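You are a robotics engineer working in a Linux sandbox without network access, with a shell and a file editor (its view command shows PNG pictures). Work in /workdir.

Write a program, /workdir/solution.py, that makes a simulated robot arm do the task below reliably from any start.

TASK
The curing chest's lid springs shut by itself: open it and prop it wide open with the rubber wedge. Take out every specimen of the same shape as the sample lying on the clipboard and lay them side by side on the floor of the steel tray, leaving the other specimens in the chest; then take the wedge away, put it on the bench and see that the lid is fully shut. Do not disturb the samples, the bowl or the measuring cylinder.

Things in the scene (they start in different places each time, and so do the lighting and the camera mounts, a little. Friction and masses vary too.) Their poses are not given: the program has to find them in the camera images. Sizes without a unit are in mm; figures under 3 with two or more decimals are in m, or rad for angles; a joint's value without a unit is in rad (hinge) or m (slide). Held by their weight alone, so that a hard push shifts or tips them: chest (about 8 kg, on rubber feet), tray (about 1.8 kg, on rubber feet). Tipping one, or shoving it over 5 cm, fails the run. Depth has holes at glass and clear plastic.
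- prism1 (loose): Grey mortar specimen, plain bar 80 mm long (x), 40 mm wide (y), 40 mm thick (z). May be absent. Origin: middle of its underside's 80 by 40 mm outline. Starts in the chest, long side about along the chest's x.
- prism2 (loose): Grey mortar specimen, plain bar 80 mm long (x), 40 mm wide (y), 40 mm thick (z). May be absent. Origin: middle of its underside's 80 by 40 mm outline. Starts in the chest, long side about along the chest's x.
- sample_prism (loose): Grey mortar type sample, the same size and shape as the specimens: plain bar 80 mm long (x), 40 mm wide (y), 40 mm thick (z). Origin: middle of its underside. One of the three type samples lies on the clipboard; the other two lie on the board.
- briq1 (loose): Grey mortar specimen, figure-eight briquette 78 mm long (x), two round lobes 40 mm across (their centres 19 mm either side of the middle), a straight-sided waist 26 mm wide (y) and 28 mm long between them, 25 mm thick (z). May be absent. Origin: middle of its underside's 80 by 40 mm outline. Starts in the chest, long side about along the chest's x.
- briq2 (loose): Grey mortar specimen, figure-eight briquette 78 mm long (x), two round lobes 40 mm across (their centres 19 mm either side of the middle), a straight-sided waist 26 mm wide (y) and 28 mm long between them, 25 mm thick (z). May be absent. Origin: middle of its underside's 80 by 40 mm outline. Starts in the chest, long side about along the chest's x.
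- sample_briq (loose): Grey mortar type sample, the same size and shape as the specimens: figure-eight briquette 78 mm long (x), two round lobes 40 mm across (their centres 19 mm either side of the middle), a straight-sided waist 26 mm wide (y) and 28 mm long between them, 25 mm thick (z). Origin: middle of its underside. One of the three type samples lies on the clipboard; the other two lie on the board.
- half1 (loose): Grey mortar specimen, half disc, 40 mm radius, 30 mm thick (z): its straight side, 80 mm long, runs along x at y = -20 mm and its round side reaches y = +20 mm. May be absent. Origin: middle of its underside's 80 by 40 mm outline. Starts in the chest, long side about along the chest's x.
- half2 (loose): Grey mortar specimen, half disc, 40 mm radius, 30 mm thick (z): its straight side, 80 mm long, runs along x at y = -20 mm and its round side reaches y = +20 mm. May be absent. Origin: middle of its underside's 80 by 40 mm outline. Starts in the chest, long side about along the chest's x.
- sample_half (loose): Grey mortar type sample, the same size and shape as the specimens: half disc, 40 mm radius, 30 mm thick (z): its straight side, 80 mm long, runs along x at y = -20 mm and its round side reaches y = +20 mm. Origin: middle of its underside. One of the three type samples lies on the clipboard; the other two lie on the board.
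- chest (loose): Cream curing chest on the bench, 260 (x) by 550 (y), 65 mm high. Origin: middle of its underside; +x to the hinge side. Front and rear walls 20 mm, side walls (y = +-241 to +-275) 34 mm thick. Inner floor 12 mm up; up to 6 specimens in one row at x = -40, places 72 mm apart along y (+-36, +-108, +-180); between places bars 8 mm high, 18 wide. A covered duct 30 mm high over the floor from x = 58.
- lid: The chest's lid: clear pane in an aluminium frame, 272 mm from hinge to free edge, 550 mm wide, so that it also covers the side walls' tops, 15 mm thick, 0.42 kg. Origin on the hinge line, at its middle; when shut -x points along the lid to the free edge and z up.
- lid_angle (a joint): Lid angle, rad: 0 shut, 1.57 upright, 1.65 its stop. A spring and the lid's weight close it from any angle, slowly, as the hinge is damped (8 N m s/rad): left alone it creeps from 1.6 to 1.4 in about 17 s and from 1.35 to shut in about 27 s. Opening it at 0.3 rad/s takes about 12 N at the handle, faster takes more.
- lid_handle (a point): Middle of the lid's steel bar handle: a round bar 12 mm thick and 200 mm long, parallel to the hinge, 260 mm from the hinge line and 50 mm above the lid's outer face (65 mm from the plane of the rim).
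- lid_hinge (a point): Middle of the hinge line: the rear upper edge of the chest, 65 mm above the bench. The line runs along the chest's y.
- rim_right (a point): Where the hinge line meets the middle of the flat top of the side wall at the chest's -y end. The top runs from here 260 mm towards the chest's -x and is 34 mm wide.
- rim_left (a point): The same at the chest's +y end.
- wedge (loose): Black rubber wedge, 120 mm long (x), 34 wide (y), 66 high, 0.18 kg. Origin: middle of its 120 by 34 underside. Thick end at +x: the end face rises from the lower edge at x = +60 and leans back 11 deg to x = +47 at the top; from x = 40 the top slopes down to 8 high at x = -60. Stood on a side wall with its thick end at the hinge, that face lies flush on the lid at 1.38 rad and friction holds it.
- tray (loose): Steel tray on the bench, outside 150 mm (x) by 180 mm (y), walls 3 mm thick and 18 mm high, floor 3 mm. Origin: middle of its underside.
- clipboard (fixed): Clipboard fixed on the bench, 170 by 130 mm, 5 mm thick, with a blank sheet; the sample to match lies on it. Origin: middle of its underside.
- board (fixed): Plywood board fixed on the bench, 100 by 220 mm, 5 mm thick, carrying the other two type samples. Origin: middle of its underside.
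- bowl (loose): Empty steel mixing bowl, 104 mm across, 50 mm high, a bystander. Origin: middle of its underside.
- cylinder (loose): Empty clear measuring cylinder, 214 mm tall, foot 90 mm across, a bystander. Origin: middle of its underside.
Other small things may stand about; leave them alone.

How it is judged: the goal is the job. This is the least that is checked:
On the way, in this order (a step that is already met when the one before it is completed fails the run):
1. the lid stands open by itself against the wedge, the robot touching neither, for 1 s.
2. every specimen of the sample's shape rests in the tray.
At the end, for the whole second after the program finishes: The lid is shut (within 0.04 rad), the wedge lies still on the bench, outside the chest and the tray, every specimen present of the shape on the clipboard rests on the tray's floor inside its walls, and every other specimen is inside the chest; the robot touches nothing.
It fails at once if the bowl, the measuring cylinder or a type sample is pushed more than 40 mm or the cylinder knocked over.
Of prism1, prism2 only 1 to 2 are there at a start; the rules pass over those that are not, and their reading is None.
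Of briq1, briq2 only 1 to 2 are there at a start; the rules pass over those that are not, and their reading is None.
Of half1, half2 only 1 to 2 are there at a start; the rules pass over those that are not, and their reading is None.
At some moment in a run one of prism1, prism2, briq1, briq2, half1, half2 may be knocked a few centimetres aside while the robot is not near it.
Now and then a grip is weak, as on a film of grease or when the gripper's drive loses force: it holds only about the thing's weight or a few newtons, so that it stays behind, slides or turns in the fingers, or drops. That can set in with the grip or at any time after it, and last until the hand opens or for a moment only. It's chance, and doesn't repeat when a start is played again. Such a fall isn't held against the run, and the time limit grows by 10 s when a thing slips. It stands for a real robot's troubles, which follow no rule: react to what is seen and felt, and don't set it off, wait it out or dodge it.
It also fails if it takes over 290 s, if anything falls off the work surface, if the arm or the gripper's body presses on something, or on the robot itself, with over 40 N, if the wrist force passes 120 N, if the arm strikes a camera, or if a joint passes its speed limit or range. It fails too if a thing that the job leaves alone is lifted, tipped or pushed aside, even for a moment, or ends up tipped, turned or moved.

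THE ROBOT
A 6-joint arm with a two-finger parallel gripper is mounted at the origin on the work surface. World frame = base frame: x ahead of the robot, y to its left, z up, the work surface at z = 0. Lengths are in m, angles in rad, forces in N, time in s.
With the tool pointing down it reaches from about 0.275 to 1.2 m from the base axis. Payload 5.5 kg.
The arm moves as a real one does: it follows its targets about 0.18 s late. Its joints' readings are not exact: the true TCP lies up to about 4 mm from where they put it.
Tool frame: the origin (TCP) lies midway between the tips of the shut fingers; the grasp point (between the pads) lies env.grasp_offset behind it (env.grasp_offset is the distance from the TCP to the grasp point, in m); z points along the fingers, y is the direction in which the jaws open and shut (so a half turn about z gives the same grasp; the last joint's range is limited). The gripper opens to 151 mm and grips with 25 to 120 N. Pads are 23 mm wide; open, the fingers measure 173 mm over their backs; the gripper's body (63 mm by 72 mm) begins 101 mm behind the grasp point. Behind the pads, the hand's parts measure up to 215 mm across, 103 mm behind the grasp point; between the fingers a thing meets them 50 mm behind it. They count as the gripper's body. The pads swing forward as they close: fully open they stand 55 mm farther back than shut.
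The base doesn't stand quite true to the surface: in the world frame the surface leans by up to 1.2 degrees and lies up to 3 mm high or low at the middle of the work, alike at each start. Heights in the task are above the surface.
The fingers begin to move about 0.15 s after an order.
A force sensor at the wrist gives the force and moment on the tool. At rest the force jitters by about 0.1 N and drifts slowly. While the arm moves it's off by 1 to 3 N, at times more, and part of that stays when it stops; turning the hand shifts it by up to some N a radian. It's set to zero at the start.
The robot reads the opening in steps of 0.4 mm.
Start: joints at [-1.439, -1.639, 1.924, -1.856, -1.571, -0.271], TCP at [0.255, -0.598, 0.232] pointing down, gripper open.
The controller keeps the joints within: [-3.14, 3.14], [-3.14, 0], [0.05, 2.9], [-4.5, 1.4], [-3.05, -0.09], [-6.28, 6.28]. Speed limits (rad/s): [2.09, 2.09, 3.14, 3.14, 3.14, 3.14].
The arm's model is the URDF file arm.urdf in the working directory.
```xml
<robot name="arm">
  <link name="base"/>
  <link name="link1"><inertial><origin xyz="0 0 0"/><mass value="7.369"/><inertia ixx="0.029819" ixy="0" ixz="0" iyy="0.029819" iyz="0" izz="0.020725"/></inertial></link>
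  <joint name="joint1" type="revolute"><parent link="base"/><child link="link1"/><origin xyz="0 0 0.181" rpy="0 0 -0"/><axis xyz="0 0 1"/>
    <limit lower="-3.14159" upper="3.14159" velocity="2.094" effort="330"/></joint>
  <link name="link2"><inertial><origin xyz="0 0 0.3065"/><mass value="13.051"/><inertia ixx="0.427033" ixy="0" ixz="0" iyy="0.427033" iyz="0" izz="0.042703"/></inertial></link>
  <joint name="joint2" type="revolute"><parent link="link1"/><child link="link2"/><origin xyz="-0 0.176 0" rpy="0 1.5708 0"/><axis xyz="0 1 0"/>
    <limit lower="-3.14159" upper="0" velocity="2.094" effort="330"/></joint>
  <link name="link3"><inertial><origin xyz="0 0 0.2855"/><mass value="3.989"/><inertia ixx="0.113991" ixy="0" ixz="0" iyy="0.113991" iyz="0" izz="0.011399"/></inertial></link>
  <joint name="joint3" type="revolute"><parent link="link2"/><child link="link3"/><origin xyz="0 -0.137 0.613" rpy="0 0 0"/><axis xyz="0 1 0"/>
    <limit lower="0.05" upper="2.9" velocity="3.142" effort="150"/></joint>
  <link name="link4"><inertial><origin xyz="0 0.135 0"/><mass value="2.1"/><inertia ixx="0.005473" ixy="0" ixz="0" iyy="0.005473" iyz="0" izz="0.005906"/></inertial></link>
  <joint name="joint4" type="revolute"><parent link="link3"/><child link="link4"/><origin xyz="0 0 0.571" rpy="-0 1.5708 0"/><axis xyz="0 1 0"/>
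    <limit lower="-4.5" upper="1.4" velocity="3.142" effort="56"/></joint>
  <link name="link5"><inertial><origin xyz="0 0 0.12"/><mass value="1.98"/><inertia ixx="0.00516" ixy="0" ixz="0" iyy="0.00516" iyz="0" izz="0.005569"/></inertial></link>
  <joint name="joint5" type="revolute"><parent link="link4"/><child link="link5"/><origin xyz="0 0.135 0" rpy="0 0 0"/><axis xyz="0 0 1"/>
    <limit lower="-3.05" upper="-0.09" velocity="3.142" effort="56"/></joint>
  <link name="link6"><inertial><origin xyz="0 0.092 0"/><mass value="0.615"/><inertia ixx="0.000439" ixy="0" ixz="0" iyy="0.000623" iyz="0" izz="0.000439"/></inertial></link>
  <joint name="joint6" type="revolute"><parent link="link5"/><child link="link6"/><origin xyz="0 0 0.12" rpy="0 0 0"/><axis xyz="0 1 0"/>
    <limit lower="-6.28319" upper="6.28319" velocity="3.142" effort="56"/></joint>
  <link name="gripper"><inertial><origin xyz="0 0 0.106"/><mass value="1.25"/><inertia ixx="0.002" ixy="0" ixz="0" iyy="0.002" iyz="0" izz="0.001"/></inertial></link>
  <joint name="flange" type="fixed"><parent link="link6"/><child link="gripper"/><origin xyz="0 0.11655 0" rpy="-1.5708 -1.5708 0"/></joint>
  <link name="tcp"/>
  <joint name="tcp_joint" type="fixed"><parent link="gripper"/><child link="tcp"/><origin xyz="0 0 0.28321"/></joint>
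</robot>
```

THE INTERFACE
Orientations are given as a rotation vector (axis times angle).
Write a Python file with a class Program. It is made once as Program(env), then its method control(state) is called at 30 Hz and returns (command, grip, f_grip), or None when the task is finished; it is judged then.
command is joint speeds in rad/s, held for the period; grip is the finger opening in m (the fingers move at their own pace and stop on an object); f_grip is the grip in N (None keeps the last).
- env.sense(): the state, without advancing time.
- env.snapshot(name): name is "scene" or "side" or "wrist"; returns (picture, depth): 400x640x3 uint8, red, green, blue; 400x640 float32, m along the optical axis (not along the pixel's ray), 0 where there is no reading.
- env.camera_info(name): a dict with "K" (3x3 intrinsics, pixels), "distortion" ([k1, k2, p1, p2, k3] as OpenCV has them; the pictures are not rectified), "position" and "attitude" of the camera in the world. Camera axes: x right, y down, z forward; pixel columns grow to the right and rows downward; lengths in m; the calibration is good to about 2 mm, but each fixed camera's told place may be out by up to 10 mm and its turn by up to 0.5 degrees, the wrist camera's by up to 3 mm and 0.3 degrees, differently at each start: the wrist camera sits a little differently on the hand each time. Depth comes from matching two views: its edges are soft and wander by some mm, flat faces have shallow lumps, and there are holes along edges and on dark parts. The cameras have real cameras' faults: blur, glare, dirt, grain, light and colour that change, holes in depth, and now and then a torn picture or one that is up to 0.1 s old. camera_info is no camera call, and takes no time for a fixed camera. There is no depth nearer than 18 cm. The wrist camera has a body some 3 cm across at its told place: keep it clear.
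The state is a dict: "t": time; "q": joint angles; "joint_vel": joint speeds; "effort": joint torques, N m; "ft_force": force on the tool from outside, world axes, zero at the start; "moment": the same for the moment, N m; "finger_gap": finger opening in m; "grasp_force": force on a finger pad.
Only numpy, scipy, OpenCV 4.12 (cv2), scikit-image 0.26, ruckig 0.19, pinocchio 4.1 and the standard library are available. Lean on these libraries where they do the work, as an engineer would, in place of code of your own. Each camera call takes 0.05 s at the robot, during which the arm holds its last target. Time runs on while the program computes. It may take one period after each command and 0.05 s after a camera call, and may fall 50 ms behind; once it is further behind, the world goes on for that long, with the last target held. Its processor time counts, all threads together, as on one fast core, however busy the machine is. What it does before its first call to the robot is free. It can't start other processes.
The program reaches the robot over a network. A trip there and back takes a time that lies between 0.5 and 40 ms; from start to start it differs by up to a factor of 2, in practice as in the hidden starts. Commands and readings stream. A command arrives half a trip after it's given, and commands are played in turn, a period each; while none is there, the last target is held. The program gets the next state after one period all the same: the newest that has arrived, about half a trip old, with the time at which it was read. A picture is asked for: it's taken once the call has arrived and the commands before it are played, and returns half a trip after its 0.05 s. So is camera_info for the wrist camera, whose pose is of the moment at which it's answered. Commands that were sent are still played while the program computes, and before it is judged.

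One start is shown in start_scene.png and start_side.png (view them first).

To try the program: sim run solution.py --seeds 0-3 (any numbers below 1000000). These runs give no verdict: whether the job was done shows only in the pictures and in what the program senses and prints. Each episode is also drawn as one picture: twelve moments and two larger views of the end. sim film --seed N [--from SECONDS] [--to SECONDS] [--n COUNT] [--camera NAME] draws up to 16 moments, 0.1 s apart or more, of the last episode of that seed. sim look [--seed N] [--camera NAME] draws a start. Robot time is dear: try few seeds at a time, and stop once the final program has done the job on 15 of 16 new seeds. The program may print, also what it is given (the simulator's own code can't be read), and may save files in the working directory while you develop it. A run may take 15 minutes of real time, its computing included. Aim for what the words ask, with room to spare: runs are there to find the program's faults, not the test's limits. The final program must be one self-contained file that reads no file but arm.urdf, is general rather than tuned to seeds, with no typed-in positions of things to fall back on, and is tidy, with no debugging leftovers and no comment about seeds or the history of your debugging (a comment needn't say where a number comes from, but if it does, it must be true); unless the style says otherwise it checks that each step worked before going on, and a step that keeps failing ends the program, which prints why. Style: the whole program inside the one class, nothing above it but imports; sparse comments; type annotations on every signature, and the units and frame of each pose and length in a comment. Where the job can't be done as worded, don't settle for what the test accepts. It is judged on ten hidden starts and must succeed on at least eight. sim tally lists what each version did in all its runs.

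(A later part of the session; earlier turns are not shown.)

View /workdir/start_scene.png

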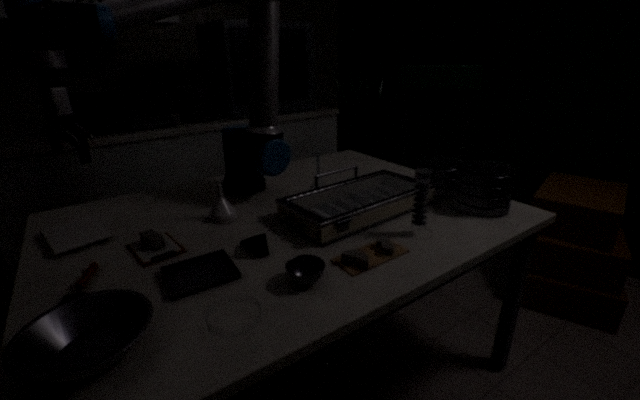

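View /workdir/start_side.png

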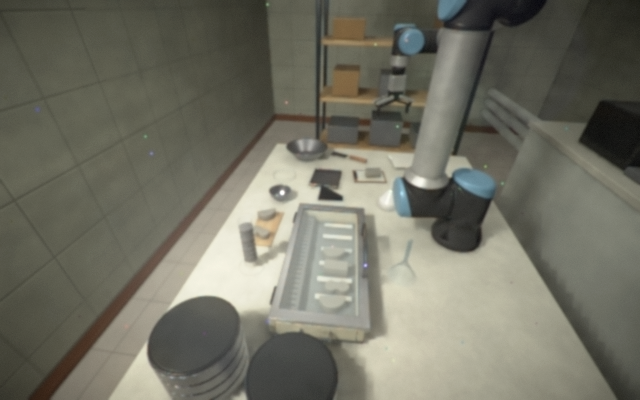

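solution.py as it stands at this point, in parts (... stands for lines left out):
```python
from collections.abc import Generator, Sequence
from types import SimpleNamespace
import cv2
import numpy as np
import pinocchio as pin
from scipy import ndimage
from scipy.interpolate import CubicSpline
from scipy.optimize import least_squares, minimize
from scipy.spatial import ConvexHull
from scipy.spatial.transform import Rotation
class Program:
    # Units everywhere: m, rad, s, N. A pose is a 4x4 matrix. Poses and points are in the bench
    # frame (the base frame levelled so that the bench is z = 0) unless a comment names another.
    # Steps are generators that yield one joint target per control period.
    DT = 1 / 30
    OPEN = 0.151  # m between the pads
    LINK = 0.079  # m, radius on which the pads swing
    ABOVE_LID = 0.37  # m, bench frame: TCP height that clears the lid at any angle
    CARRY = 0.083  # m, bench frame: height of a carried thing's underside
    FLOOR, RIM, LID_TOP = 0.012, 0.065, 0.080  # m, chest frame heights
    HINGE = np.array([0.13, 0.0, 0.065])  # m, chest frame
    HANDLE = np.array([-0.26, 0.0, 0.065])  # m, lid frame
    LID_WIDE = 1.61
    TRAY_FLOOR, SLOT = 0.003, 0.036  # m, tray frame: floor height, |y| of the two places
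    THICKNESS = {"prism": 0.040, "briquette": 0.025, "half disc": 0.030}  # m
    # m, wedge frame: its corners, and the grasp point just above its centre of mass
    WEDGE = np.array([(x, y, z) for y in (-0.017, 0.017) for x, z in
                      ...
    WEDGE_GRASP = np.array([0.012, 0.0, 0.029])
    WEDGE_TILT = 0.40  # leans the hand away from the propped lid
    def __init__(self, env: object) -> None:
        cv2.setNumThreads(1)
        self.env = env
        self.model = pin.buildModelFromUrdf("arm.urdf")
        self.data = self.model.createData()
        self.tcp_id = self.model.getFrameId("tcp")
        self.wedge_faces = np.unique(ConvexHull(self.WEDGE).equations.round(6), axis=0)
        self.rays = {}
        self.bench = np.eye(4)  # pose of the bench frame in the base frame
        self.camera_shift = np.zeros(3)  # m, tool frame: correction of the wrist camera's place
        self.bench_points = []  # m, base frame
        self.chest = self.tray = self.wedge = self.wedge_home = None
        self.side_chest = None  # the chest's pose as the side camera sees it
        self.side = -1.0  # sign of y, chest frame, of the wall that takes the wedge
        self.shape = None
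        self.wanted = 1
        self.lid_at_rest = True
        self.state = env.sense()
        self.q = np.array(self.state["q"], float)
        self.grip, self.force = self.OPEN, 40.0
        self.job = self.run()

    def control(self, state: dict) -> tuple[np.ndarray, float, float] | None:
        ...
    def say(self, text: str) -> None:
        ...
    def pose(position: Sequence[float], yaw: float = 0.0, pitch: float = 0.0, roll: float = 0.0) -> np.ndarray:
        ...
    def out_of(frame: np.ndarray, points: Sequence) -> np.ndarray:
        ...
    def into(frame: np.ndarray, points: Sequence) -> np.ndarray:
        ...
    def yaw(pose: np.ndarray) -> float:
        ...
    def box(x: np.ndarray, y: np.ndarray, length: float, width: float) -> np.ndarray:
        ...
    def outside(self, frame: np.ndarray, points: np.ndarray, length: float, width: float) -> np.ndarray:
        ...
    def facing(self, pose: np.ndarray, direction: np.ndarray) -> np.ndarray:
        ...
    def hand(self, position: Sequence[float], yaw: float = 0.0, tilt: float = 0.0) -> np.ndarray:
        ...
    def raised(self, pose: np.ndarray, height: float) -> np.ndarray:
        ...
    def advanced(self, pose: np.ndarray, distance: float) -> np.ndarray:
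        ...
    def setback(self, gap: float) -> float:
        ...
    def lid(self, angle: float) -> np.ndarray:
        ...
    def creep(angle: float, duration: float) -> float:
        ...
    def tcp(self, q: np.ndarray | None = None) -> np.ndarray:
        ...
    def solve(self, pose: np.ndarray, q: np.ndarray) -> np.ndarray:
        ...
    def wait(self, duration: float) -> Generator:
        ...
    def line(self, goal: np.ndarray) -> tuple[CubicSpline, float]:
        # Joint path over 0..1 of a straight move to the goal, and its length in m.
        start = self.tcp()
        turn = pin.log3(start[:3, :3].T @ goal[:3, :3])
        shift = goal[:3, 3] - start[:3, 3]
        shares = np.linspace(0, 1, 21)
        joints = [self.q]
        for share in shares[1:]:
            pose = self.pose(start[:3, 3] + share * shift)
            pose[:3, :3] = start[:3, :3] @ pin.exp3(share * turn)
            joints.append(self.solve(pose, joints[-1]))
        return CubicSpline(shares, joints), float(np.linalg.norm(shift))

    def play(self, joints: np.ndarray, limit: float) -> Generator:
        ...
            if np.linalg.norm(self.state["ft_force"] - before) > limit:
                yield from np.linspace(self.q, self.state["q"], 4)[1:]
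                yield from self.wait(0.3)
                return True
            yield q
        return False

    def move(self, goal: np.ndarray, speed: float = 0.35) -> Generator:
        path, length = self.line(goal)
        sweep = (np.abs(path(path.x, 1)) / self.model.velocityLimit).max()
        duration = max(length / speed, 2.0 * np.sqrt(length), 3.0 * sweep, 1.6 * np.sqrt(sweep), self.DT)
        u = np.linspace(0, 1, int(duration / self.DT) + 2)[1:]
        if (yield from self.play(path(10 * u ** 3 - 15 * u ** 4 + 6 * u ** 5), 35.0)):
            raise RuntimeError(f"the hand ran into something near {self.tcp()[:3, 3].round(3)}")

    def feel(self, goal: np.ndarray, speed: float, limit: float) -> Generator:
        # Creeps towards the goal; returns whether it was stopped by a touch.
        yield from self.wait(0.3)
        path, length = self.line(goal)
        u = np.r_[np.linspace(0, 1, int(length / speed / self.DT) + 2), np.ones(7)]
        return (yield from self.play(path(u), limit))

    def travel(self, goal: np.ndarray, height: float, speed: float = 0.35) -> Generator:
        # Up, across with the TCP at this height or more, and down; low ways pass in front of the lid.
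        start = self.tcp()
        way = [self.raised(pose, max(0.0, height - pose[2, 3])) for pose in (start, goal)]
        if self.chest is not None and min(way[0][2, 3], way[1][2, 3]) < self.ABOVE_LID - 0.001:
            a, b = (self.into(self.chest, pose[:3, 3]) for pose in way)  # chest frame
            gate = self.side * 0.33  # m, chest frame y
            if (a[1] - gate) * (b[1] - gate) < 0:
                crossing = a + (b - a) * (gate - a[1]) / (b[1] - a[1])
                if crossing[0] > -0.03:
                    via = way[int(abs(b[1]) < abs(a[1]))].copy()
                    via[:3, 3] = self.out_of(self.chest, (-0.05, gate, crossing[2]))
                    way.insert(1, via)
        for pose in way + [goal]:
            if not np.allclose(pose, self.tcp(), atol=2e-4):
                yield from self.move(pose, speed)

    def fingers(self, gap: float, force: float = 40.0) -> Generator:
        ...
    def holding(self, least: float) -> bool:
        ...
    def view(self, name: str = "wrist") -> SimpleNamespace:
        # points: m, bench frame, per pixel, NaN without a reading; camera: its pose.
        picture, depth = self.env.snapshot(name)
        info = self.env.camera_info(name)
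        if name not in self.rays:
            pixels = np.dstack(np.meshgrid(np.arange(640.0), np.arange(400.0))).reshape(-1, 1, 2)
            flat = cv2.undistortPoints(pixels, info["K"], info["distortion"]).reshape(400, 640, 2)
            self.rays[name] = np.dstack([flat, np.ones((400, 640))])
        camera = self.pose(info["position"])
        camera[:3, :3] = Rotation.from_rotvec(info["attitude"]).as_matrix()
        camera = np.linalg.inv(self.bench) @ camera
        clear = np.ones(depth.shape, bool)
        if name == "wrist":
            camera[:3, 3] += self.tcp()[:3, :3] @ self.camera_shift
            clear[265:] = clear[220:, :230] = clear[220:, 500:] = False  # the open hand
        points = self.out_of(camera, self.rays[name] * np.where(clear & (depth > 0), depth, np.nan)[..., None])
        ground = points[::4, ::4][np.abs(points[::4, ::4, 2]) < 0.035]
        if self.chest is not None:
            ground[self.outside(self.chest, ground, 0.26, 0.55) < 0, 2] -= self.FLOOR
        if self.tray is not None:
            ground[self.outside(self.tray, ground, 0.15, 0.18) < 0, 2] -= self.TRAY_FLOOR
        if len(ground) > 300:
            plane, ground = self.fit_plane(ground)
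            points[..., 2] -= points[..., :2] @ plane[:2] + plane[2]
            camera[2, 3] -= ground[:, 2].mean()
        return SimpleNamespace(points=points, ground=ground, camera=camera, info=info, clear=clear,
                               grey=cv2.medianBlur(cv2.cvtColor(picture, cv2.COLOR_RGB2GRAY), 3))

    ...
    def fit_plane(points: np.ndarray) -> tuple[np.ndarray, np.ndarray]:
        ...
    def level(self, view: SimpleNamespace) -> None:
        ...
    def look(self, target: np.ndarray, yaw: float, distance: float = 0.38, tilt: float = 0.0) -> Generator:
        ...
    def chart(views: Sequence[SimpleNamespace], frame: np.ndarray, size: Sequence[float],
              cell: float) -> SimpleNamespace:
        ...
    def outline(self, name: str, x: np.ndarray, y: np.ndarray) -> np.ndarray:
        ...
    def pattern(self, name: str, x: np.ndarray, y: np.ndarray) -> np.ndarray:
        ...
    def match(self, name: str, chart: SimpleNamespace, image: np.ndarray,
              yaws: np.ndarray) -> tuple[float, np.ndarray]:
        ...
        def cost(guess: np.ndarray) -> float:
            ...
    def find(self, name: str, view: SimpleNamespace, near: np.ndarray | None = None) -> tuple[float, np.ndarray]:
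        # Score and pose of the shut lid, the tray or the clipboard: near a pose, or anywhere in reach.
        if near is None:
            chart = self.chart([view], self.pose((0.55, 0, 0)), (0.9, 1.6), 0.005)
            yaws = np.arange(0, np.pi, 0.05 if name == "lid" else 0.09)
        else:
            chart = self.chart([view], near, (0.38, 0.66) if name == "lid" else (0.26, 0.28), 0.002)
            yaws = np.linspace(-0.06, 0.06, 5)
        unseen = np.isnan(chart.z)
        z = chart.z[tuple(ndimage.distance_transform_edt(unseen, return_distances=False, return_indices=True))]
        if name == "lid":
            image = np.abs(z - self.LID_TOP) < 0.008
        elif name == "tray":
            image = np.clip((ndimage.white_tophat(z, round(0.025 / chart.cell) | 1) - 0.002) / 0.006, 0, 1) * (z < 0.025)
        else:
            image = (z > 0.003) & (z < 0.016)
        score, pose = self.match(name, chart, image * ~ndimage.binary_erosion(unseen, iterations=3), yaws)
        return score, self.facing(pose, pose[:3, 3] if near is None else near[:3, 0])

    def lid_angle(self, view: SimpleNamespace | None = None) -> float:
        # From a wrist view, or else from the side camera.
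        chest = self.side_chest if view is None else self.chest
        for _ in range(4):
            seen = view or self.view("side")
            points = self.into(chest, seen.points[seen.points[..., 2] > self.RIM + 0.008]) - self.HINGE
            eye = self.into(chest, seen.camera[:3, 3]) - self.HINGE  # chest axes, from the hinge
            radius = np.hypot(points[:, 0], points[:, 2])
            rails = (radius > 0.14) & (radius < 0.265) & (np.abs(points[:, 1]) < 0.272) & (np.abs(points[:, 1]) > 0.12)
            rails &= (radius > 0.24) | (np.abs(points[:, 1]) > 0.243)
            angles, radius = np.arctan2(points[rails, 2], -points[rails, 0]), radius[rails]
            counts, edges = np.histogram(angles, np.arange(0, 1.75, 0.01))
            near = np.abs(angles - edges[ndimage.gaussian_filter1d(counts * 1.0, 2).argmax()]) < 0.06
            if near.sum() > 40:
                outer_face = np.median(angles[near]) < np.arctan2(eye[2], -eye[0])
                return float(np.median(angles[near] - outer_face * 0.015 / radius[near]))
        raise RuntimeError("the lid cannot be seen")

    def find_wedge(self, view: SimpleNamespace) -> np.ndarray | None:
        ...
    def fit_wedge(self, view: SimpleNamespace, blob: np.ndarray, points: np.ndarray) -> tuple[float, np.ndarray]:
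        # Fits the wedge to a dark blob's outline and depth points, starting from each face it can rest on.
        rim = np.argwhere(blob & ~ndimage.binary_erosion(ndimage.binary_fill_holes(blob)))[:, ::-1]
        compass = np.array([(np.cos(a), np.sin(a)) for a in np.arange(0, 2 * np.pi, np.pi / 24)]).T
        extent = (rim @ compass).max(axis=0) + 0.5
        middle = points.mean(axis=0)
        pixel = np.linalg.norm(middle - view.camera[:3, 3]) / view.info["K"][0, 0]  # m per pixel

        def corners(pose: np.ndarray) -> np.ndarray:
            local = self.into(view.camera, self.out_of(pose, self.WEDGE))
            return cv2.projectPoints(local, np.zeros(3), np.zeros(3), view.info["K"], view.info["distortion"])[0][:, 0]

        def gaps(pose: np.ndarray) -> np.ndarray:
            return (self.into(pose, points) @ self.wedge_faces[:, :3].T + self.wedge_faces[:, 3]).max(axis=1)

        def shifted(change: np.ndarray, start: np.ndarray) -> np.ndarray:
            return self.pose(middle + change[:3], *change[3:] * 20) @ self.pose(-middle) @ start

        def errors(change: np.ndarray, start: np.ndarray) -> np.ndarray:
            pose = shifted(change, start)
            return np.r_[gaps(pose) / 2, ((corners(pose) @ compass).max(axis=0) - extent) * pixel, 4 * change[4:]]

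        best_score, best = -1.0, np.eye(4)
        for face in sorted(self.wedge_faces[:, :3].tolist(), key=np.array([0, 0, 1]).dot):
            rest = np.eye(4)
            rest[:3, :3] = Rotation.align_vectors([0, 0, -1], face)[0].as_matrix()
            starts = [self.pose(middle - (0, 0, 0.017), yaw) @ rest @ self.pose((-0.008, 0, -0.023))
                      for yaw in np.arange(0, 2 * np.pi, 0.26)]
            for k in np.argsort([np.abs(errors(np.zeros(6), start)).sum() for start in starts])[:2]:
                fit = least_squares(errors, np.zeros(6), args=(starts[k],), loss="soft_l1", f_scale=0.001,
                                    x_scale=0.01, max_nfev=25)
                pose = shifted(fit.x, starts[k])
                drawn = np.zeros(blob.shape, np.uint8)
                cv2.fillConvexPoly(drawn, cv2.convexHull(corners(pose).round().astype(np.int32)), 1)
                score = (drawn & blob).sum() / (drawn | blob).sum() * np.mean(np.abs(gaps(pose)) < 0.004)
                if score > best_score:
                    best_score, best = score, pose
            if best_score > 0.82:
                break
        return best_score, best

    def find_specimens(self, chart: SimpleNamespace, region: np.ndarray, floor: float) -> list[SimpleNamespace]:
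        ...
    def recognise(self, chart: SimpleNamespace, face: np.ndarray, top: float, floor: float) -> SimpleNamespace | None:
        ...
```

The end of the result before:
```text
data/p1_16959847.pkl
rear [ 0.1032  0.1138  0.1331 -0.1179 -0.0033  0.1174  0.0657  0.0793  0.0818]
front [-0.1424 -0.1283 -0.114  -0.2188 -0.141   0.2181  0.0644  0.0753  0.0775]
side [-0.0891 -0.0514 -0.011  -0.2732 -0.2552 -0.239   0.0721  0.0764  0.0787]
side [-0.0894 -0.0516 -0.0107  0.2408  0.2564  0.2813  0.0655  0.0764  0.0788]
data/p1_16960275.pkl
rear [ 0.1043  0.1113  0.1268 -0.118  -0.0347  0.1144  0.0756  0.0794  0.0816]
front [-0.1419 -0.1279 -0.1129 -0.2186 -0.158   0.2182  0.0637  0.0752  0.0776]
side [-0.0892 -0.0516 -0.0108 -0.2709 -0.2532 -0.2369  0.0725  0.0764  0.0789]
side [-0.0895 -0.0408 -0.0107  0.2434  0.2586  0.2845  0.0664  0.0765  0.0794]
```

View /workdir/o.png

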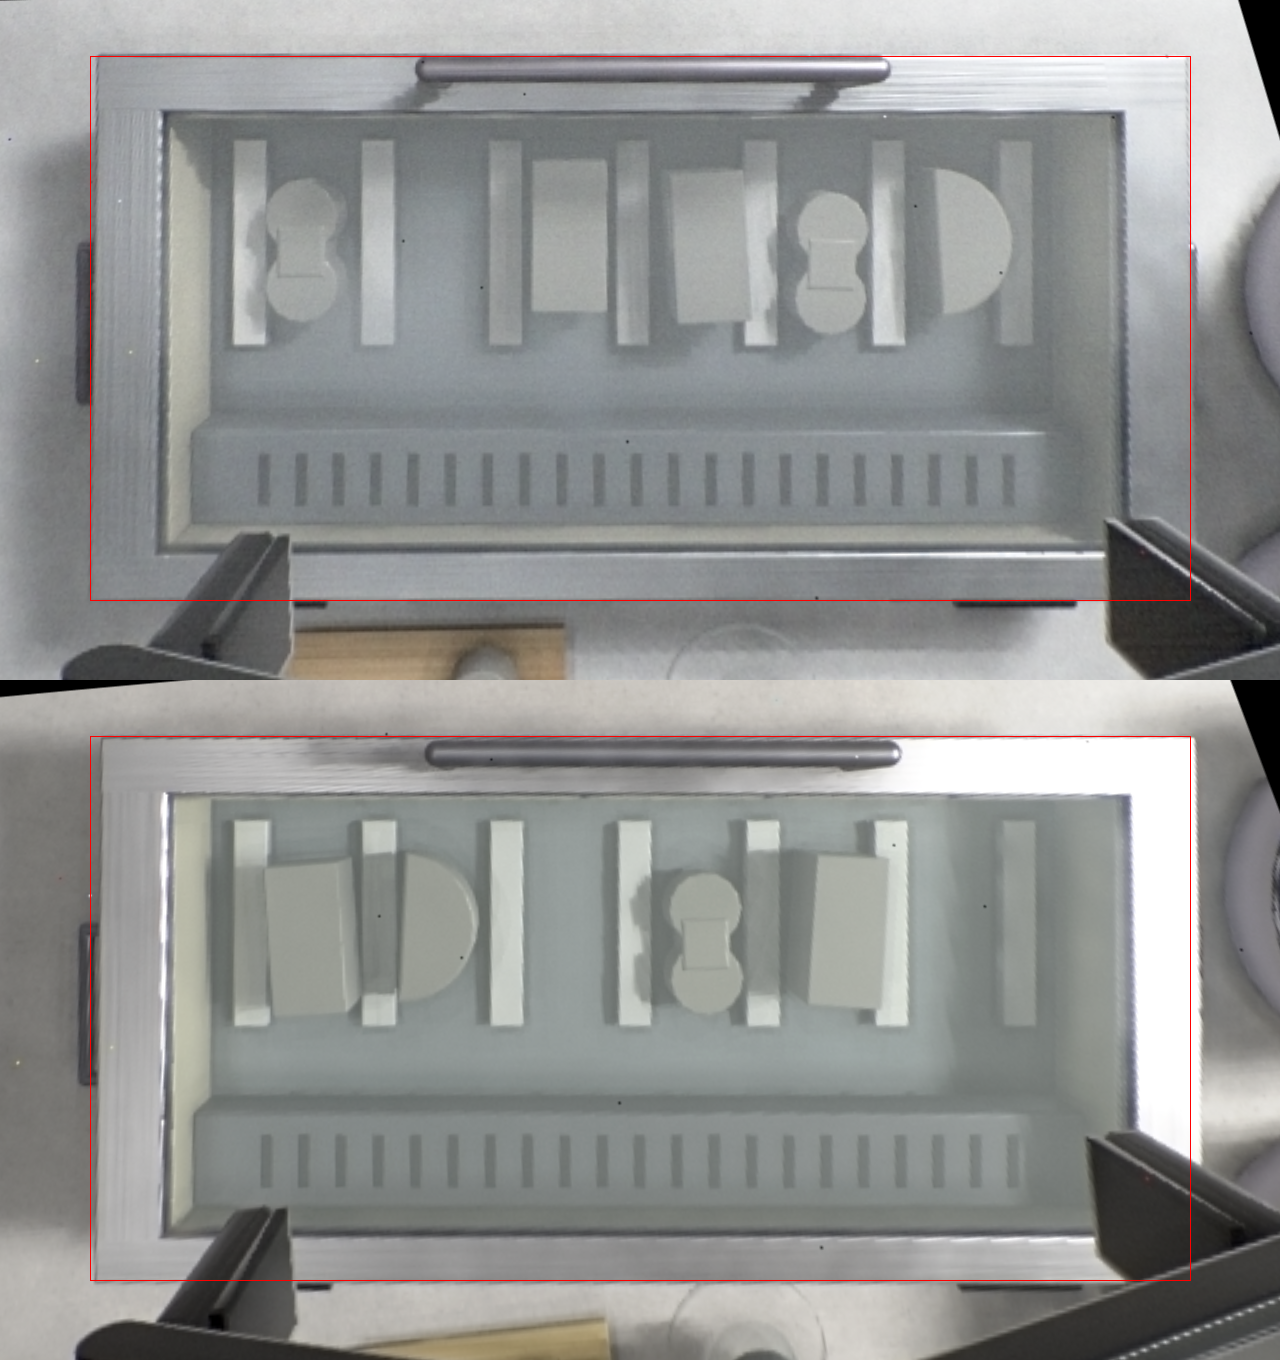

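```bash
cd /workdir; python3 - <<'E'
s=open('solution.py').read()
def rep(a,b):
    global s
    assert s.count(a)==1,a
    s=s.replace(a,b)
rep("image = np.abs(z - self.LID_TOP) < 0.008","image = ndimage.binary_closing(np.abs(chart.z - self.LID_TOP + 0.002) < 0.008)")
rep("    CARRY = 0.083  # m, bench frame: height of a carried thing's underside\n","    CARRY = 0.09  # m, bench frame: height of a carried thing's underside\n")
rep("""        return CubicSpline(shares, joints), float""","""        joints = np.array(joints)
        if np.linalg.norm(turn) > 1:  # big turns go the way round that keeps the last joint off its stops
            joints[:, 5] -= shares * 2 * np.pi * np.round((joints[-1, 5] - 2.2) / (2 * np.pi))
        return CubicSpline(shares, joints), float""")
rep("""speed: float = 0.35) -> Generator:
        path, length""","""speed: float = 0.35, limit: float = 30.0) -> Generator:
        # Straight move; returns whether it was stopped by a bump.
        path, length""")
rep("""        if (yield from self.play(path(10 * u ** 3 - 15 * u ** 4 + 6 * u ** 5), 35.0)):
            raise RuntimeError(f"the hand ran into something near {self.tcp()[:3, 3].round(3)}")
""","""        return (yield from self.play(path(10 * u ** 3 - 15 * u ** 4 + 6 * u ** 5), limit))
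""")
rep("""height: float, speed: float = 0.35) -> Generator:""","""height: float, tries: int = 2) -> Generator:""")
rep("""            if not np.allclose(pose, self.tcp(), atol=2e-4):
                yield from self.move(pose, speed)
""","""            if not np.allclose(pose, self.tcp(), atol=2e-4) and (yield from self.move(pose)):
                self.say(f"bumped into something near {self.tcp()[:3, 3].round(3)}")
                if tries == 1:
                    raise RuntimeError("the way is blocked")
                return (yield from self.travel(goal, max(height, self.tcp()[2, 3]) + 0.04, tries - 1))
""")
rep("""        extent = (rim @ compass).max(axis=0) + 0.5
""","""        cropped = ~ndimage.binary_erosion(view.clear, iterations=3)[rim[:, 1], rim[:, 0]]
        compass = compass[:, ~cropped[(rim @ compass).argmax(axis=0)]]
        extent = (rim @ compass).max(axis=0) + 0.5
""")
rep("(drawn | blob).sum()","(drawn & view.clear | blob).sum()")
rep("""        if name == "wrist":
""","""        if name == "wrist":
            self.mount = np.linalg.inv(self.tcp()) @ camera
""")
rep("""        self.camera_shift = np""","""        self.mount = np.eye(4)  # told pose of the wrist camera in the tool frame
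        self.camera_shift = np""")
rep("        self.wanted = 1\n","        self.wanted = 1\n        self.others = []\n        self.bare_views = []\n")
s+='''
    def in_hand(self) -> tuple[np.ndarray, np.ndarray]:
        # Wrist depth in m, and the pixels that show the thing between the fingers.
        _, depth = self.env.snapshot("wrist")
        x, y, z = np.moveaxis(self.out_of(self.mount, self.rays["wrist"] * depth[..., None]), 2, 0)  # tool frame
        return depth, (depth > 0) & (np.abs(x) < 0.07) & (np.abs(y) < self.state["finger_gap"] / 2 - 0.004) & (z < 0.002)

    def slipped(self, before: tuple[np.ndarray, np.ndarray]) -> bool:
        depth, _ = self.in_hand()
        change = np.abs(depth - before[0])[before[1] & (depth > 0)]
        return len(change) > 100 and np.mean(change > 0.004) > 0.25

    # ---- survey

    def survey(self) -> Generator:
        for _ in range(3):
            score, lid = self.find("lid", self.view("side"))
            if score > 0.3:
                break
        else:
            raise RuntimeError("the side camera does not show the chest")
        to_chest = self.pose((0.006, 0, 0))  # the lid overhangs the front by 12 mm
        self.side_chest = lid @ to_chest
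        tray, clipboard, wedge = yield from self.sweep()
        yield from self.read_sample(clipboard)
        self.tray = yield from self.measure("tray", tray, 0.42)
        chest = (yield from self.measure("lid", lid, 0.58)) @ to_chest
        points = self.into(chest @ self.pose(self.HINGE), self.bare_views[-1].points) - self.HANDLE
        if np.sum(np.all(np.abs(points) < (0.012, 0.1, 0.015), axis=2)) < 50:
            raise RuntimeError("the chest's handle does not face the robot")
        self.chest = chest
        yield from self.touch_lid()
        self.side = float(np.sign(self.into(chest, wedge[:3, 3])[1]))
        yield from self.locate_wedge(wedge[:3, 3])
        self.wedge_home = self.pose((*self.wedge[:2, 3], 0), self.yaw(self.chest))

    def sweep(self) -> Generator:
        # Rough poses of the tray, the clipboard and the wedge, from high views on an arc round the base.
        tray = clipboard = wedge = None
        for azimuth in (-0.7, -0.35, -1.05, 0.0, 0.5, 1.0):
            view = yield from self.look(0.63 * np.array([np.cos(azimuth), np.sin(azimuth), 0]), azimuth + np.pi, 0.68)
            self.level(view)
            self.bare_views.append(view)
            wedge = self.find_wedge(view) if wedge is None else wedge
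            if tray is None:
                score, pose = self.find("tray", view)
                tray = pose if score > 0.13 else None
            if clipboard is None:
                points = view.points if tray is None else view.points[self.outside(tray, view.points, 0.16, 0.19) > 0]
                score, pose = self.find("clipboard", SimpleNamespace(points=points))
                clipboard = pose if score > 0.35 else None
            if tray is not None and clipboard is not None and wedge is not None:
                return tray, clipboard, wedge
        raise RuntimeError("the tray, the clipboard or the wedge was not found")

    def read_sample(self, clipboard: np.ndarray) -> Generator:
        # Views from opposite sides confirm the shape and show how far the wrist camera is out.
        for _ in range(3):
            samples = []
            for turn in (np.pi, 0.0):
                view = yield from self.look(clipboard[:3, 3] + (0, 0, 0.03), self.yaw(clipboard) + turn)
                chart = self.chart([view], clipboard, (0.2, 0.16), 0.002)
                found = self.find_specimens(chart, self.outside(clipboard, chart.cells, 0.18, 0.14) < 0, 0.005)
                samples += [thing for thing in found if thing.shape][:1]
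            if len(samples) == 2 and samples[0].shape == samples[1].shape:
                shift = (samples[0].pose[:3, 3] - samples[1].pose[:3, 3]) * (0.5, 0.5, 0)
                if np.linalg.norm(shift) < 0.008:
                    self.shape, self.camera_shift = samples[0].shape, shift @ self.tcp()[:3, :3]
                    self.bare_views.append(view)
                    self.say(f"the sample is a {self.shape}")
                    return
        raise RuntimeError("the sample on the clipboard was not recognised")

    def measure(self, name: str, rough: np.ndarray, distance: float) -> Generator:
        for _ in range(3):
            view = yield from self.look(self.out_of(rough, (-0.07 * distance, 0, 0)), self.yaw(rough), distance)
            score, pose = self.find(name, view, rough)
            again = self.find(name, self.view(), pose)[1]
            if score > 0.25 and np.allclose(pose, again, atol=0.03) and np.allclose(pose[:2, 3], again[:2, 3], atol=0.002):
                self.level(view)
                self.bare_views.append(view)
                return self.pose((pose + again)[:3, 3] / 2, self.yaw(pose + again))
        raise RuntimeError(f"the {name} could not be measured")

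    def touch_lid(self) -> Generator:
        # Ties the heights seen to the heights felt, by a fingertip touch on the shut lid's frame.
        spot = self.out_of(self.lid(self.lid_angle(self.bare_views[-1])), (-0.258, -0.17, self.LID_TOP - self.RIM))
        goal = self.hand(spot, self.yaw(self.chest))
        self.grip = 0.0
        yield from self.travel(self.raised(goal, 0.1), 0.18)
        yield from self.fingers(0.0, 25.0)
        yield from self.move(self.raised(goal, 0.011))
        if not (yield from self.feel(self.raised(goal, -0.011), 0.008, 4.0)):
            raise RuntimeError("the lid is not where it was seen")
        self.bench = self.advanced(self.bench, self.tcp()[2, 3] - spot[2])
        yield from self.move(self.raised(goal, 0.08))

    # ---- lid

    def handle_grasp(self, angle: float) -> np.ndarray:
        return self.advanced(self.hand(self.out_of(self.lid(angle), self.HANDLE), self.yaw(self.chest) + np.pi / 2), 0.023)

    def open_lid(self) -> Generator:
        for _ in range(5):
            angle = self.lid_angle()
            if angle > self.LID_WIDE - 0.05:
                return
            self.grip = 0.05
            yield from self.travel(self.raised(self.handle_grasp(self.creep(angle, 2.0)), 0.07),
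                                   0.2 if angle < 0.1 else self.ABOVE_LID)
            yield from self.fingers(0.05)
            angle = self.creep(self.lid_angle(), 1.4)
            self.lid_at_rest = False
            if not (yield from self.move(self.handle_grasp(angle), 0.09, 12.0)):
                yield from self.fingers(0.0, 50.0)
                if not (yield from self.swing_lid(angle)):
                    self.say("lost hold of the handle")
            yield from self.fingers(0.045)
            yield from self.move(self.raised(self.tcp(), 0.07))
        raise RuntimeError("the lid would not open")

    def swing_lid(self, angle: float) -> Generator:
        # Follows the handle's arc, giving way to the force across it; returns whether it got to the end.
        give = np.zeros(3)  # m, lid frame
        along = np.cross((0, 1, 0), self.HANDLE) / np.linalg.norm(self.HANDLE)
        rate = 0.0
        while angle < self.LID_WIDE:
            force = self.state["ft_force"] @ self.lid(angle)[:3, :3]  # lid axes
            if not 0.006 < self.state["finger_gap"] < 0.022 or np.linalg.norm(force) > 50:
                return False
            across = force - along * (force @ along)
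            give += 0.0002 * self.DT * (across - np.clip(across, -3, 3))
            rate = min(rate + 0.5 * self.DT, 0.28, 0.03 + np.sqrt(0.6 * (self.LID_WIDE - angle)))
            angle += rate * self.DT
            yield self.solve(self.pose(self.lid(angle)[:3, :3] @ give) @ self.handle_grasp(angle), self.q)
        yield from self.wait(0.2)
        return True

    def lid_settles(self) -> Generator:
        # Returns whether the lid comes to rest wide open.
        angles = []
        for _ in range(60):
            angles.append(self.lid_angle())
            now = np.median(angles[-3:])
            if len(angles) >= 3 and now < 1.24:
                break
            if len(angles) >= 8 and now < 1.46 and np.median(angles[-8:-5]) - now < 0.008:
                self.say(f"the lid rests on the wedge at {now:.2f} rad")
                return True
            yield from self.wait(0.4)
        return False

    def see_lid_shut(self) -> Generator:
        for _ in range(60):
            if self.lid_angle() < 0.03:
                view = yield from self.look(self.out_of(self.chest, (-0.046, 0, 0)), self.yaw(self.chest), 0.6)
                if self.lid_angle(view) < 0.01:
                    self.lid_at_rest = True
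                    return
            yield from self.wait(0.9)
        raise RuntimeError("the lid does not shut")

    # ---- gripping

    def pick(self, grasp: np.ndarray, gap: float, width: float, height: float) -> Generator:
        # Closes from a gap on a thing of this width, coming over at this height (all m).
        # Returns the view of the thing in the hand, or None after backing off without it.
        self.grip = gap
        yield from self.travel(self.advanced(grasp, -0.07), height)
        yield from self.fingers(gap)
        blocked = yield from self.move(grasp, 0.055, 10.0)
        if not blocked or np.linalg.norm(self.tcp()[:3, 3] - grasp[:3, 3]) < 0.005:
            if blocked:
                yield from self.move(self.advanced(self.tcp(), -0.004))
            yield from self.fingers(0.0, 60.0)
            if abs(self.state["finger_gap"] - width) < 0.012:
                return self.in_hand()
        self.say("the grip missed")
        yield from self.let_go(gap)
        return None

    def set_down(self, goal: np.ndarray, margin: float) -> Generator:
        # Lowers until the thing lands, feeling for it from margin m above the goal; returns whether it did.
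        return (yield from self.move(self.raised(goal, margin), 0.1, 10.0)) or \\
            (yield from self.feel(self.raised(goal, -0.008), 0.012, 4.0))

    def let_go(self, gap: float) -> Generator:
        yield from self.fingers(gap)
        yield from self.move(self.advanced(self.tcp(), -0.08))

    # ---- wedge

    def locate_wedge(self, guess: np.ndarray) -> Generator:
        spots = [guess, self.out_of(self.chest, (0, self.side * 0.36, 0)), self.out_of(self.chest, (0, self.side * 0.2, 0))]
        for _ in range(6):
            spot = np.array([*spots.pop(0)[:2], 0.02])
            view = yield from self.look(spot, self.yaw(self.chest), 0.38 if self.lid_at_rest else 0.58)
            self.wedge = self.find_wedge(view)
            if self.wedge is not None:
                if np.linalg.norm(self.wedge[:2, 3] - spot[:2]) < 0.05:
                    return
                spots.insert(0, self.wedge[:3, 3])
            if not spots:
                break
        raise RuntimeError("the wedge cannot be found")

    def wedge_seat(self) -> np.ndarray:
        return self.chest @ self.pose(self.HINGE + (-0.06, self.side * 0.258, 0))

    def wedge_is_ready(self) -> bool:
        return self.wedge[2, 2] > 0.95 and self.wedge[:3, 0] @ self.chest[:3, 0] > 0.6

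    def wedge_on_bench(self) -> bool:
        corners = self.out_of(self.wedge, self.WEDGE)
        return bool(np.sort(corners[:, 2])[3] < 0.008 and self.outside(self.chest, corners, 0.29, 0.55).min() > 0.008
                    and self.outside(self.tray, corners, 0.15, 0.18).min() > 0)

    def wedge_hold(self) -> np.ndarray:
        # Tool pose in the wedge frame for carrying it upright.
        return self.advanced(self.hand(self.WEDGE_GRASP, 0, self.WEDGE_TILT), self.env.grasp_offset + self.setback(0.034))

    def seat_wedge(self) -> Generator:
        # Returns whether the wedge was let go at its seat; if not, self.wedge is where to look for it.
        hold, seat = self.wedge_hold(), self.wedge_seat()
        held = yield from self.pick(self.wedge @ hold, 0.058, 0.034, self.ABOVE_LID)
        if held is None:
            return False
        over = seat @ self.pose((-0.05, 0, 0.015))
        for goal in (self.raised(self.wedge, over[2, 3] - self.wedge[2, 3]), over):
            if (yield from self.move(goal @ hold)) or not self.holding(0.025) or self.slipped(held):
                self.say("the wedge slipped")
                yield from self.put_wedge(self.wedge_home, hold, 0.034, 0.04)
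                return False
        yield from self.move(seat @ self.pose((-0.008, 0, 0.004)) @ hold, limit=10.0)
        if (yield from self.feel(seat @ self.pose((0.006, 0, 0.004)) @ hold, 0.012, 4.0)):
            self.say(f"DEV touch x {self.into(seat, (self.tcp() @ np.linalg.inv(hold))[:3, 3]).round(4)}")
            yield from self.move(self.pose(-0.002 * seat[:3, 0]) @ self.tcp())
        yield from self.feel(self.raised(self.tcp(), -0.012), 0.012, 4.0)
        self.say(f"DEV touch z {self.into(seat, (self.tcp() @ np.linalg.inv(hold))[:3, 3]).round(4)}")
        yield from self.let_go(0.058)
        self.wedge = seat
        return True

    def put_wedge(self, goal: np.ndarray, hold: np.ndarray, width: float, margin: float) -> Generator:
        # hold: tool pose in the wedge frame; width, margin: m
        if self.holding(width - 0.01):
            yield from self.travel(self.raised(goal @ hold, 0.06), (goal @ hold)[2, 3] + self.CARRY)
        if self.holding(width - 0.01):
            yield from self.set_down(goal @ hold, margin)
        self.wedge = self.tcp() @ np.linalg.inv(hold)
        yield from self.let_go(width + 0.024)

    def check_seat(self) -> Generator:
        # Looks in under the open lid; returns whether the wedge stands on the wall, at the hinge.
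        seat = self.wedge_seat()
        view = yield from self.look(self.out_of(seat, (-0.02, 0, 0.03)), self.yaw(seat), 0.34, self.WEDGE_TILT)
        for _ in range(3):
            wedge = self.find_wedge(view)
            if wedge is not None:
                self.wedge = wedge
                error = self.into(seat, wedge[:3, 3])
                self.say(f"DEV seat {error.round(4)}")
                return bool(np.all(np.abs(error) < (0.012, 0.011, 0.008)) and np.trace(seat[:3, :3].T @ wedge[:3, :3]) > 2.95)
            view = self.view()
        return False

    def prop_lid(self) -> Generator:
        for _ in range(4):
            for _ in range(4):
                if not self.wedge_is_ready():
                    yield from self.fetch_wedge()
            if not self.wedge_is_ready():
                raise RuntimeError("the wedge could not be stood upright")
            yield from self.open_lid()
            if (yield from self.seat_wedge()):
                self.lid_at_rest = True
                if (yield from self.check_seat()) and (yield from self.lid_settles()):
                    return
                self.say("the wedge does not hold the lid")
            self.lid_at_rest = False
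            yield from self.locate_wedge(self.wedge[:3, 3])
        raise RuntimeError("the lid could not be propped")

    def fetch_wedge(self) -> Generator:
        raise RuntimeError("todo")
        yield

    def remove_wedge(self) -> Generator:
        yield from self.check_seat()
        hold = self.wedge_hold()
        held = yield from self.pick(self.wedge @ hold, 0.058, 0.034, 0.0)
        self.lid_at_rest = False
        yield from self.move(self.pose(self.chest[:3, :3] @ (-0.012, 0, 0.003)) @ self.tcp())
        yield from self.move(self.pose(self.chest[:3, :3] @ (-0.06, 0, 0.015)) @ self.tcp())
        yield from self.put_wedge(self.wedge_home, hold, 0.034, 0.008)
        yield from self.locate_wedge(self.wedge[:3, 3])
        self.say(f"DEV {self.wedge_on_bench()}")

    # ---- specimens

    def things_in(self, place: str, view: SimpleNamespace) -> list[SimpleNamespace]:
        if place == "chest":
            chart = self.chart([view], self.chest, (0.3, 0.6), 0.002)
            x, y, _ = np.moveaxis(self.into(self.chest, chart.cells), 2, 0)
            region, floor = self.box(x + 0.026, y, 0.163, 0.476) < 0, self.FLOOR
        elif place == "wall":
            chart = self.chart([view], self.chest, (0.4, 0.7), 0.002)
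            x, y, _ = np.moveaxis(self.into(self.chest, chart.cells), 2, 0)
            region, floor = self.box(x + 0.07, y, 0.18, 0.62) < 0, self.RIM
        elif place == "tray":
            chart = self.chart([view], self.tray, (0.3, 0.32), 0.002)
            region, floor = self.newly_covered(chart) & (self.outside(self.tray, chart.cells, 0.15, 0.18) < 0.05), self.TRAY_FLOOR
        else:
            chart = self.chart([view], self.chest @ self.pose((-0.02, self.side * 0.22, 0)), (0.44, 1.0), 0.002)
            region, floor = self.newly_covered(chart) & (self.outside(self.tray, chart.cells, 0.15, 0.18) > 0), 0.0
            region &= self.outside(self.chest @ self.pose((0.1, 0, 0)), chart.cells, 0.47, 0.56) > 0
        things = self.find_specimens(chart, region, floor)
        for thing in things:
            thing.place, thing.chart, thing.floor = place, chart, floor
        return things

    def newly_covered(self, chart: SimpleNamespace) -> np.ndarray:
        # Cells on which nothing but the wedge stood during the survey.
        size = np.array(chart.z.shape) * chart.cell
        before = self.chart(self.bare_views, chart.corner @ self.pose((*(size - chart.cell) / 2, 0)), size, chart.cell)
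        taken = (before.z > 0.02) & (self.outside(self.wedge_home, chart.cells, 0.15, 0.1) > 0)
        return ~ndimage.binary_dilation(taken & (self.outside(self.tray, chart.cells, 0.17, 0.2) > 0), iterations=2)

    def look_in(self, place: str, spot: np.ndarray | None = None) -> Generator:
        # The things in a place: all of it, or from close above a spot.
        distance = 0.38
        if spot is None:
            spot, distance = {"chest": (self.out_of(self.chest, (-0.045, 0, 0.03)), 0.45),
                              "wall": (self.out_of(self.chest, (-0.06, self.side * 0.2, 0.03)), 0.45),
                              "bench": (self.out_of(self.chest, (-0.06, self.side * 0.36, 0)), 0.62),
                              "tray": (self.out_of(self.tray, (-0.02, 0, 0.02)), 0.4)}[place]
        local = self.into(self.chest, spot)
        if abs(local[1]) < 0.42:
            local[0] = min(local[0], -0.04)  # keeps the hand off the open lid
        view = yield from self.look(self.out_of(self.chest, local), self.yaw(self.chest), distance)
        return self.things_in(place, view)

    def is_laid(self, thing: SimpleNamespace) -> bool:
        x, y, z = self.into(self.tray, thing.pose[:3, 3])
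        return bool(thing.lean < 0.1 and abs(z - self.TRAY_FLOOR) < 0.005 and abs(x) < 0.035 and 0.024 < abs(y) < 0.07
                    and abs(thing.pose[:3, 0] @ self.tray[:3, 0]) > 0.96)

    def plan_grasp(self, thing: SimpleNamespace) -> tuple[np.ndarray, float, float]:
        # Tool pose, opening and width (m) of the grip that goes deep enough with most room round the fingers.
        chart = thing.chart
        z = ndimage.median_filter(np.nan_to_num(chart.z), 3)
        solid = ~thing.mask & (z > thing.floor + 0.004) & (self.outside(thing.pose, chart.cells, 0.2, 0.2) < 0)
        cells, z = chart.cells[solid], z[solid]
        length, width = thing.size
        # x, y (m, specimen frame), turn of the jaws, width gripped, handicap
        offsets = {"prism": (0.01, 0.02, 0.028), "briquette": (0.019,), "half disc": (0.007,), None: (0.012,)}[thing.shape]
        grips = [(0, 0, 0, width, 0), (0, -0.013 * (thing.shape == "half disc"), np.pi / 2, length, 0.005)]
        grips += [(sign * x, 0, 0, width, 0.002 + 0.1 * x) for x in offsets for sign in (-1, 1)]
        if thing.shape != "half disc":
            grips += [(0, sign * 0.008, np.pi / 2, length, 0.007) for sign in (-1, 1)]
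        lowest = max(thing.top - 0.026, thing.floor + (0.0105 if thing.place == "chest" else 0.006))
        best_score, best = -np.inf, None
        for x, y, turn, span, handicap in grips:
            frame = self.facing(thing.pose @ self.pose((x, y, 0), turn), self.chest[:3, 0] + 0.2 * self.chest[:3, 1])
            u, v, _ = np.abs(self.into(frame, cells)).T
            for room in (0.008, 0.006, 0.004, 0.0025):
                tip = lowest
                # m: height above the tip, half width and thickness of the pad, its bracket and the links
                for rise, half, thick in ((0, 0.0115, 0.011), (0.036, 0.014, 0.022), (0.052, 0.022, 0.034)):
                    under = (u < half + room) & (v < span / 2 + thick + 1.6 * room)
                    tip = max(tip, z[under].max(initial=0) + 0.002 - rise)
                score = 2 * min(thing.top - tip, 0.012) + 0.1 * (thing.top - tip) + room - handicap
                if score > best_score and thing.top - tip > 0.005:
                    grasp = self.hand((*frame[:2, 3], tip - self.setback(span)), self.yaw(frame))
                    best_score, best = score, (grasp, span + 2 * room, span)
        if best is None:
            raise RuntimeError("there is no room for the fingers round a specimen")
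        return best

    def transfer(self, seen: SimpleNamespace, laid: Sequence[SimpleNamespace]) -> Generator:
        # One try at laying a specimen in the tray beside those already laid.
        things = yield from self.look_in(seen.place, seen.pose[:3, 3] + (0, 0, 0.02))
        things = [thing for thing in things if np.linalg.norm(thing.pose[:2, 3] - seen.pose[:2, 3]) < 0.015]
        if not things or (seen.place == "chest" and seen.shape == self.shape and things[0].shape not in (self.shape, None)):
            self.say("the specimen is not as it was last seen")
            return
        thing = things[0]
        grasp, gap, width = self.plan_grasp(thing)
        self.say(f"DEV grasp {self.into(thing.pose, grasp[:3, 3]).round(4)} {gap} {width}")
        held = yield from self.pick(grasp, gap, width, 0.13)
        if held is None:
            return
        grasp = self.tcp()
        height = grasp[2, 3] + max(self.CARRY - thing.pose[2, 3], 0.02)
        yield from self.move(self.raised(grasp, height - grasp[2, 3]), 0.09)
        goal = grasp
        if self.holding(width - 0.014) and not self.slipped(held):
            taken = sum(self.into(self.tray, other.pose[:3, 3])[1] for other in laid)
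            slot = self.tray @ self.pose((0, self.SLOT * (-np.sign(taken) or self.side), self.TRAY_FLOOR))
            goal = self.facing(slot, thing.pose[:3, 0]) @ np.linalg.inv(thing.pose) @ grasp
            yield from self.travel(self.raised(goal, height - goal[2, 3]), height)
        if self.holding(width - 0.014):
            slipped = self.slipped(held)
            if slipped:
                self.say("the specimen slipped in the fingers")
            yield from self.set_down(goal, 0.04 if slipped else 0.006 + 0.012 * (thing.lean > 0.1))
            self.say(f"DEV down {self.tcp()[2, 3] - goal[2, 3]:.4f}")
        else:
            self.say("the specimen stayed behind or fell")
        yield from self.let_go(min(gap, width + 0.012))

    def find_stray(self, in_chest: Sequence[SimpleNamespace]) -> Generator:
        # A specimen that fell on the way.
        if len(in_chest) > len(self.others):
            distances = [min([np.linalg.norm(thing.pose[:2, 3] - other.pose[:2, 3]) for other in self.others], default=1.0)
                         for thing in in_chest]
            return in_chest[int(np.argmax(distances))]
        for place in ("wall", "bench"):
            things = yield from self.look_in(place)
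            if things:
                return things[0]
        return None

    def fill_tray(self) -> Generator:
        in_tray = []
        for _ in range(9):
            laid = [thing for thing in in_tray if self.is_laid(thing)]
            todo = [thing for thing in in_tray if not self.is_laid(thing)]
            if any(thing.shape != self.shape for thing in laid):
                raise RuntimeError("a specimen in the tray does not match the sample")
            if not todo:
                if max(self.lid_angle(), self.lid_angle()) < 1.24:
                    self.lid_at_rest = False
                    yield from self.locate_wedge(self.wedge[:3, 3])
                    yield from self.prop_lid()
                in_chest = yield from self.look_in("chest")
                todo = [thing for thing in in_chest if thing.shape == self.shape]
                rest = [thing for thing in in_chest if thing.shape != self.shape]
                if len(laid) + len(todo) >= self.wanted:
                    self.wanted, self.others = len(laid) + len(todo), rest
                    if not todo:
                        self.say(f"{len(laid)} laid in the tray, {len(rest)} left in the chest")
                        return
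                else:
                    todo = [(yield from self.find_stray(rest))] + todo
            todo = [thing for thing in todo if thing is not None]
            if todo:
                yield from self.transfer(todo[0], laid)
            in_tray = yield from self.look_in("tray")
        raise RuntimeError("not every matching specimen could be laid in the tray")

    def run(self) -> Generator:
        yield from self.survey()
        yield from self.prop_lid()
        yield from self.fill_tray()
        yield from self.remove_wedge()
        yield from self.see_lid_shut()
        self.say("done")
'''
open('solution.py','w').write(s)
E
cat > dev/hook.py <<'E'

import pickle, time, traceback
np.set_printoptions(precision=4,suppress=True,linewidth=170)
Base=Program
def PP(T): return None if T is None else np.r_[T[:3,3]*1000,np.degrees(pin.rpy.matrixToRpy(T[:3,:3].copy())[::-1])].round(1)
class Rec:
    def __init__(s,e): s.e=e; s.grasp_offset=e.grasp_offset; s.v=[]
    def sense(s): return s.e.sense()
    def snapshot(s,n):
        r=s.e.snapshot(n); p=s.p
        s.v.append([n,r if n=='wrist' or len(s.v)%4==0 else None,None,dict(p.state,q=p.q.copy()),{k:getattr(p,k) for k in ('bench','chest','tray','camera_shift','side_chest','wedge_home','shape','wedge')}]); return r
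    def camera_info(s,n):
        r=s.e.camera_info(n); s.v[-1][2]=r; return r
class Program(Base):
    def __init__(s,env):
        r=Rec(env); r.p=s; s.log=[]; s.la=[]; super().__init__(r)
    def control(s,st):
        s.log.append((st,s.q.copy(),s.grip))
        try: r=super().control(st)
        except Exception: print(traceback.format_exc()); r=None
        if r is None:
            f='data/r_%d.pkl'%(time.time()*10%1e7); print(f,'shift',s.camera_shift,'bench',PP(s.bench),'chest',PP(s.chest),'tray',PP(s.tray))
            print('lid',' '.join('%.0f:%.3f'%x for x in s.la[:3]+s.la[3::4]))
            pickle.dump((s.env.v,s.log),open(f,'wb'))
        return r
    def lid_angle(s,v=None):
        a=super().lid_angle(v); s.la.append((s.state['t'],a)); return a
    def fit_wedge(s,*a):
        r=super().fit_wedge(*a); s.say(f'  v{len(s.env.v)-1} wedge {r[0]:.2f} {PP(r[1] if s.chest is None else np.linalg.inv(s.chest)@r[1])}'); return r
    def things_in(s,pl,v):
        r=super().things_in(pl,v); F=np.linalg.inv(s.tray if pl=='tray' else s.chest)
        s.say(f'  v{len(s.env.v)-1} {pl}: '+'; '.join('%s %.2f (%.0f %.0f %.0f %.0f) l%.2f'%(str(t.shape)[:4],t.score,*PP(F@t.pose)[:4],t.lean) for t in r)); return r
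E
cat > dev/go.sh <<'E'
cat solution.py dev/hook.py $2 > dev_run.py; sim run dev_run.py --seeds $1
E
time sh dev/go.sh 3
```

```text
seed 3: ran (53.82 s, 4.96 s of it while the program computed)
  peaks (forces smoothed over 0.04 s; joint_speed as a share of its limit): {'wrist_N': 36.23, 'joint_speed': 0.61}
  printed:
      1.8 s    v1 wedge 0.36 [ 777.6 -146.9   65.1   12.9   27.8 -164.2]
      1.8 s    v1 wedge 0.91 [ 505.2 -196.6   -0.5   -0.5   -0.2    0.2]
      7.6 s  the sample is a briquette
     18.6 s    v8 wedge 0.10 [  21.1 -278.4   48.7 -166.2  -31.4 -179. ]
     18.6 s    v8 wedge 0.95 [ -10.1 -401.2   -0.    -0.5   -0.2   -0. ]
     39.4 s  DEV touch x [-0.0017  0.0001  0.0037]
     40.6 s  DEV touch z [-0.0038  0.0002  0.0016]
     42.7 s    v15 wedge 0.49 [ -69.8 -117.6   14.7  169.5    0.   -90.1]
     42.7 s    v16 wedge 0.51 [ -69.4 -117.7   14.6  169.4    0.   -90. ]
     42.7 s    v17 wedge 0.50 [ -68.8 -116.8   12.9  169.2    0.   -90.2]
     42.7 s  the wedge does not hold the lid
     45.7 s    v19 wedge 0.29 [ -75.2   47.8  -19.1  -71.3  -67.  -111.1]
     45.7 s    v19 wedge 0.24 [ -29.4  116.7   60.6   50.8   46.  -127.9]
     45.7 s    v19 wedge 0.30 [  85.3 -255.4  117.2    1.6  -24.8    1.5]
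     47.8 s    v20 wedge 0.26 [ -71.4 -129.   -15.1 -145.   -78.5  -46.2]
     47.8 s    v20 wedge 0.14 [ -15.7 -283.4   12.1   14.7   -3.3    7.1]
     47.8 s    v20 wedge 0.64 [  70.3 -258.5   68.6    0.5   -0.2    0. ]
     49.6 s    v21 wedge 0.32 [ -59.  -109.2  -42.7 -154.7  -71.4  -45.6]
     49.6 s    v21 wedge 0.32 [ -63.7   49.3  -32.7 -107.7  -62.5  -83.9]
     49.6 s    v21 wedge 0.27 [-65.5 118.   54.4  98.6  56.3  89. ]
     49.6 s    v21 wedge 0.32 [  83.9 -256.7  118.3    1.1  -29.1    1.4]
     51.5 s    v22 wedge 0.35 [ -15.7  -10.2   63.1   66.3   70.4 -103.7]
     51.5 s    v22 wedge 0.24 [ -34.4  124.1   58.5   38.6   44.2 -138.6]
     51.5 s    v22 wedge 0.57 [  67.8 -260.5   66.1    0.4   -0.9    1. ]
     51.5 s    v22 wedge 0.19 [  42.6 -190.1   11.4   89.6    2.8  -11.1]
     51.5 s  giving up: the wedge cannot be found
    data/r_2179173.pkl shift [ 0.0009  0.0002 -0.    ] bench [-0.  -0.1 -0.4  0.   0.1 -0.7] chest [507.3 203.8   0.    1.6  -0.    0. ] tray [ 562.2 -383.4    0.    -5.2    0.     0. ]
    lid 11:-0.018 19:-0.014 22:-0.015 31:1.622
seed 3 drawn, picture: /workdir/pics/film_6_3.png
1 run

real	2m12.001s
user	0m0.056s
sys	0m0.012s
```

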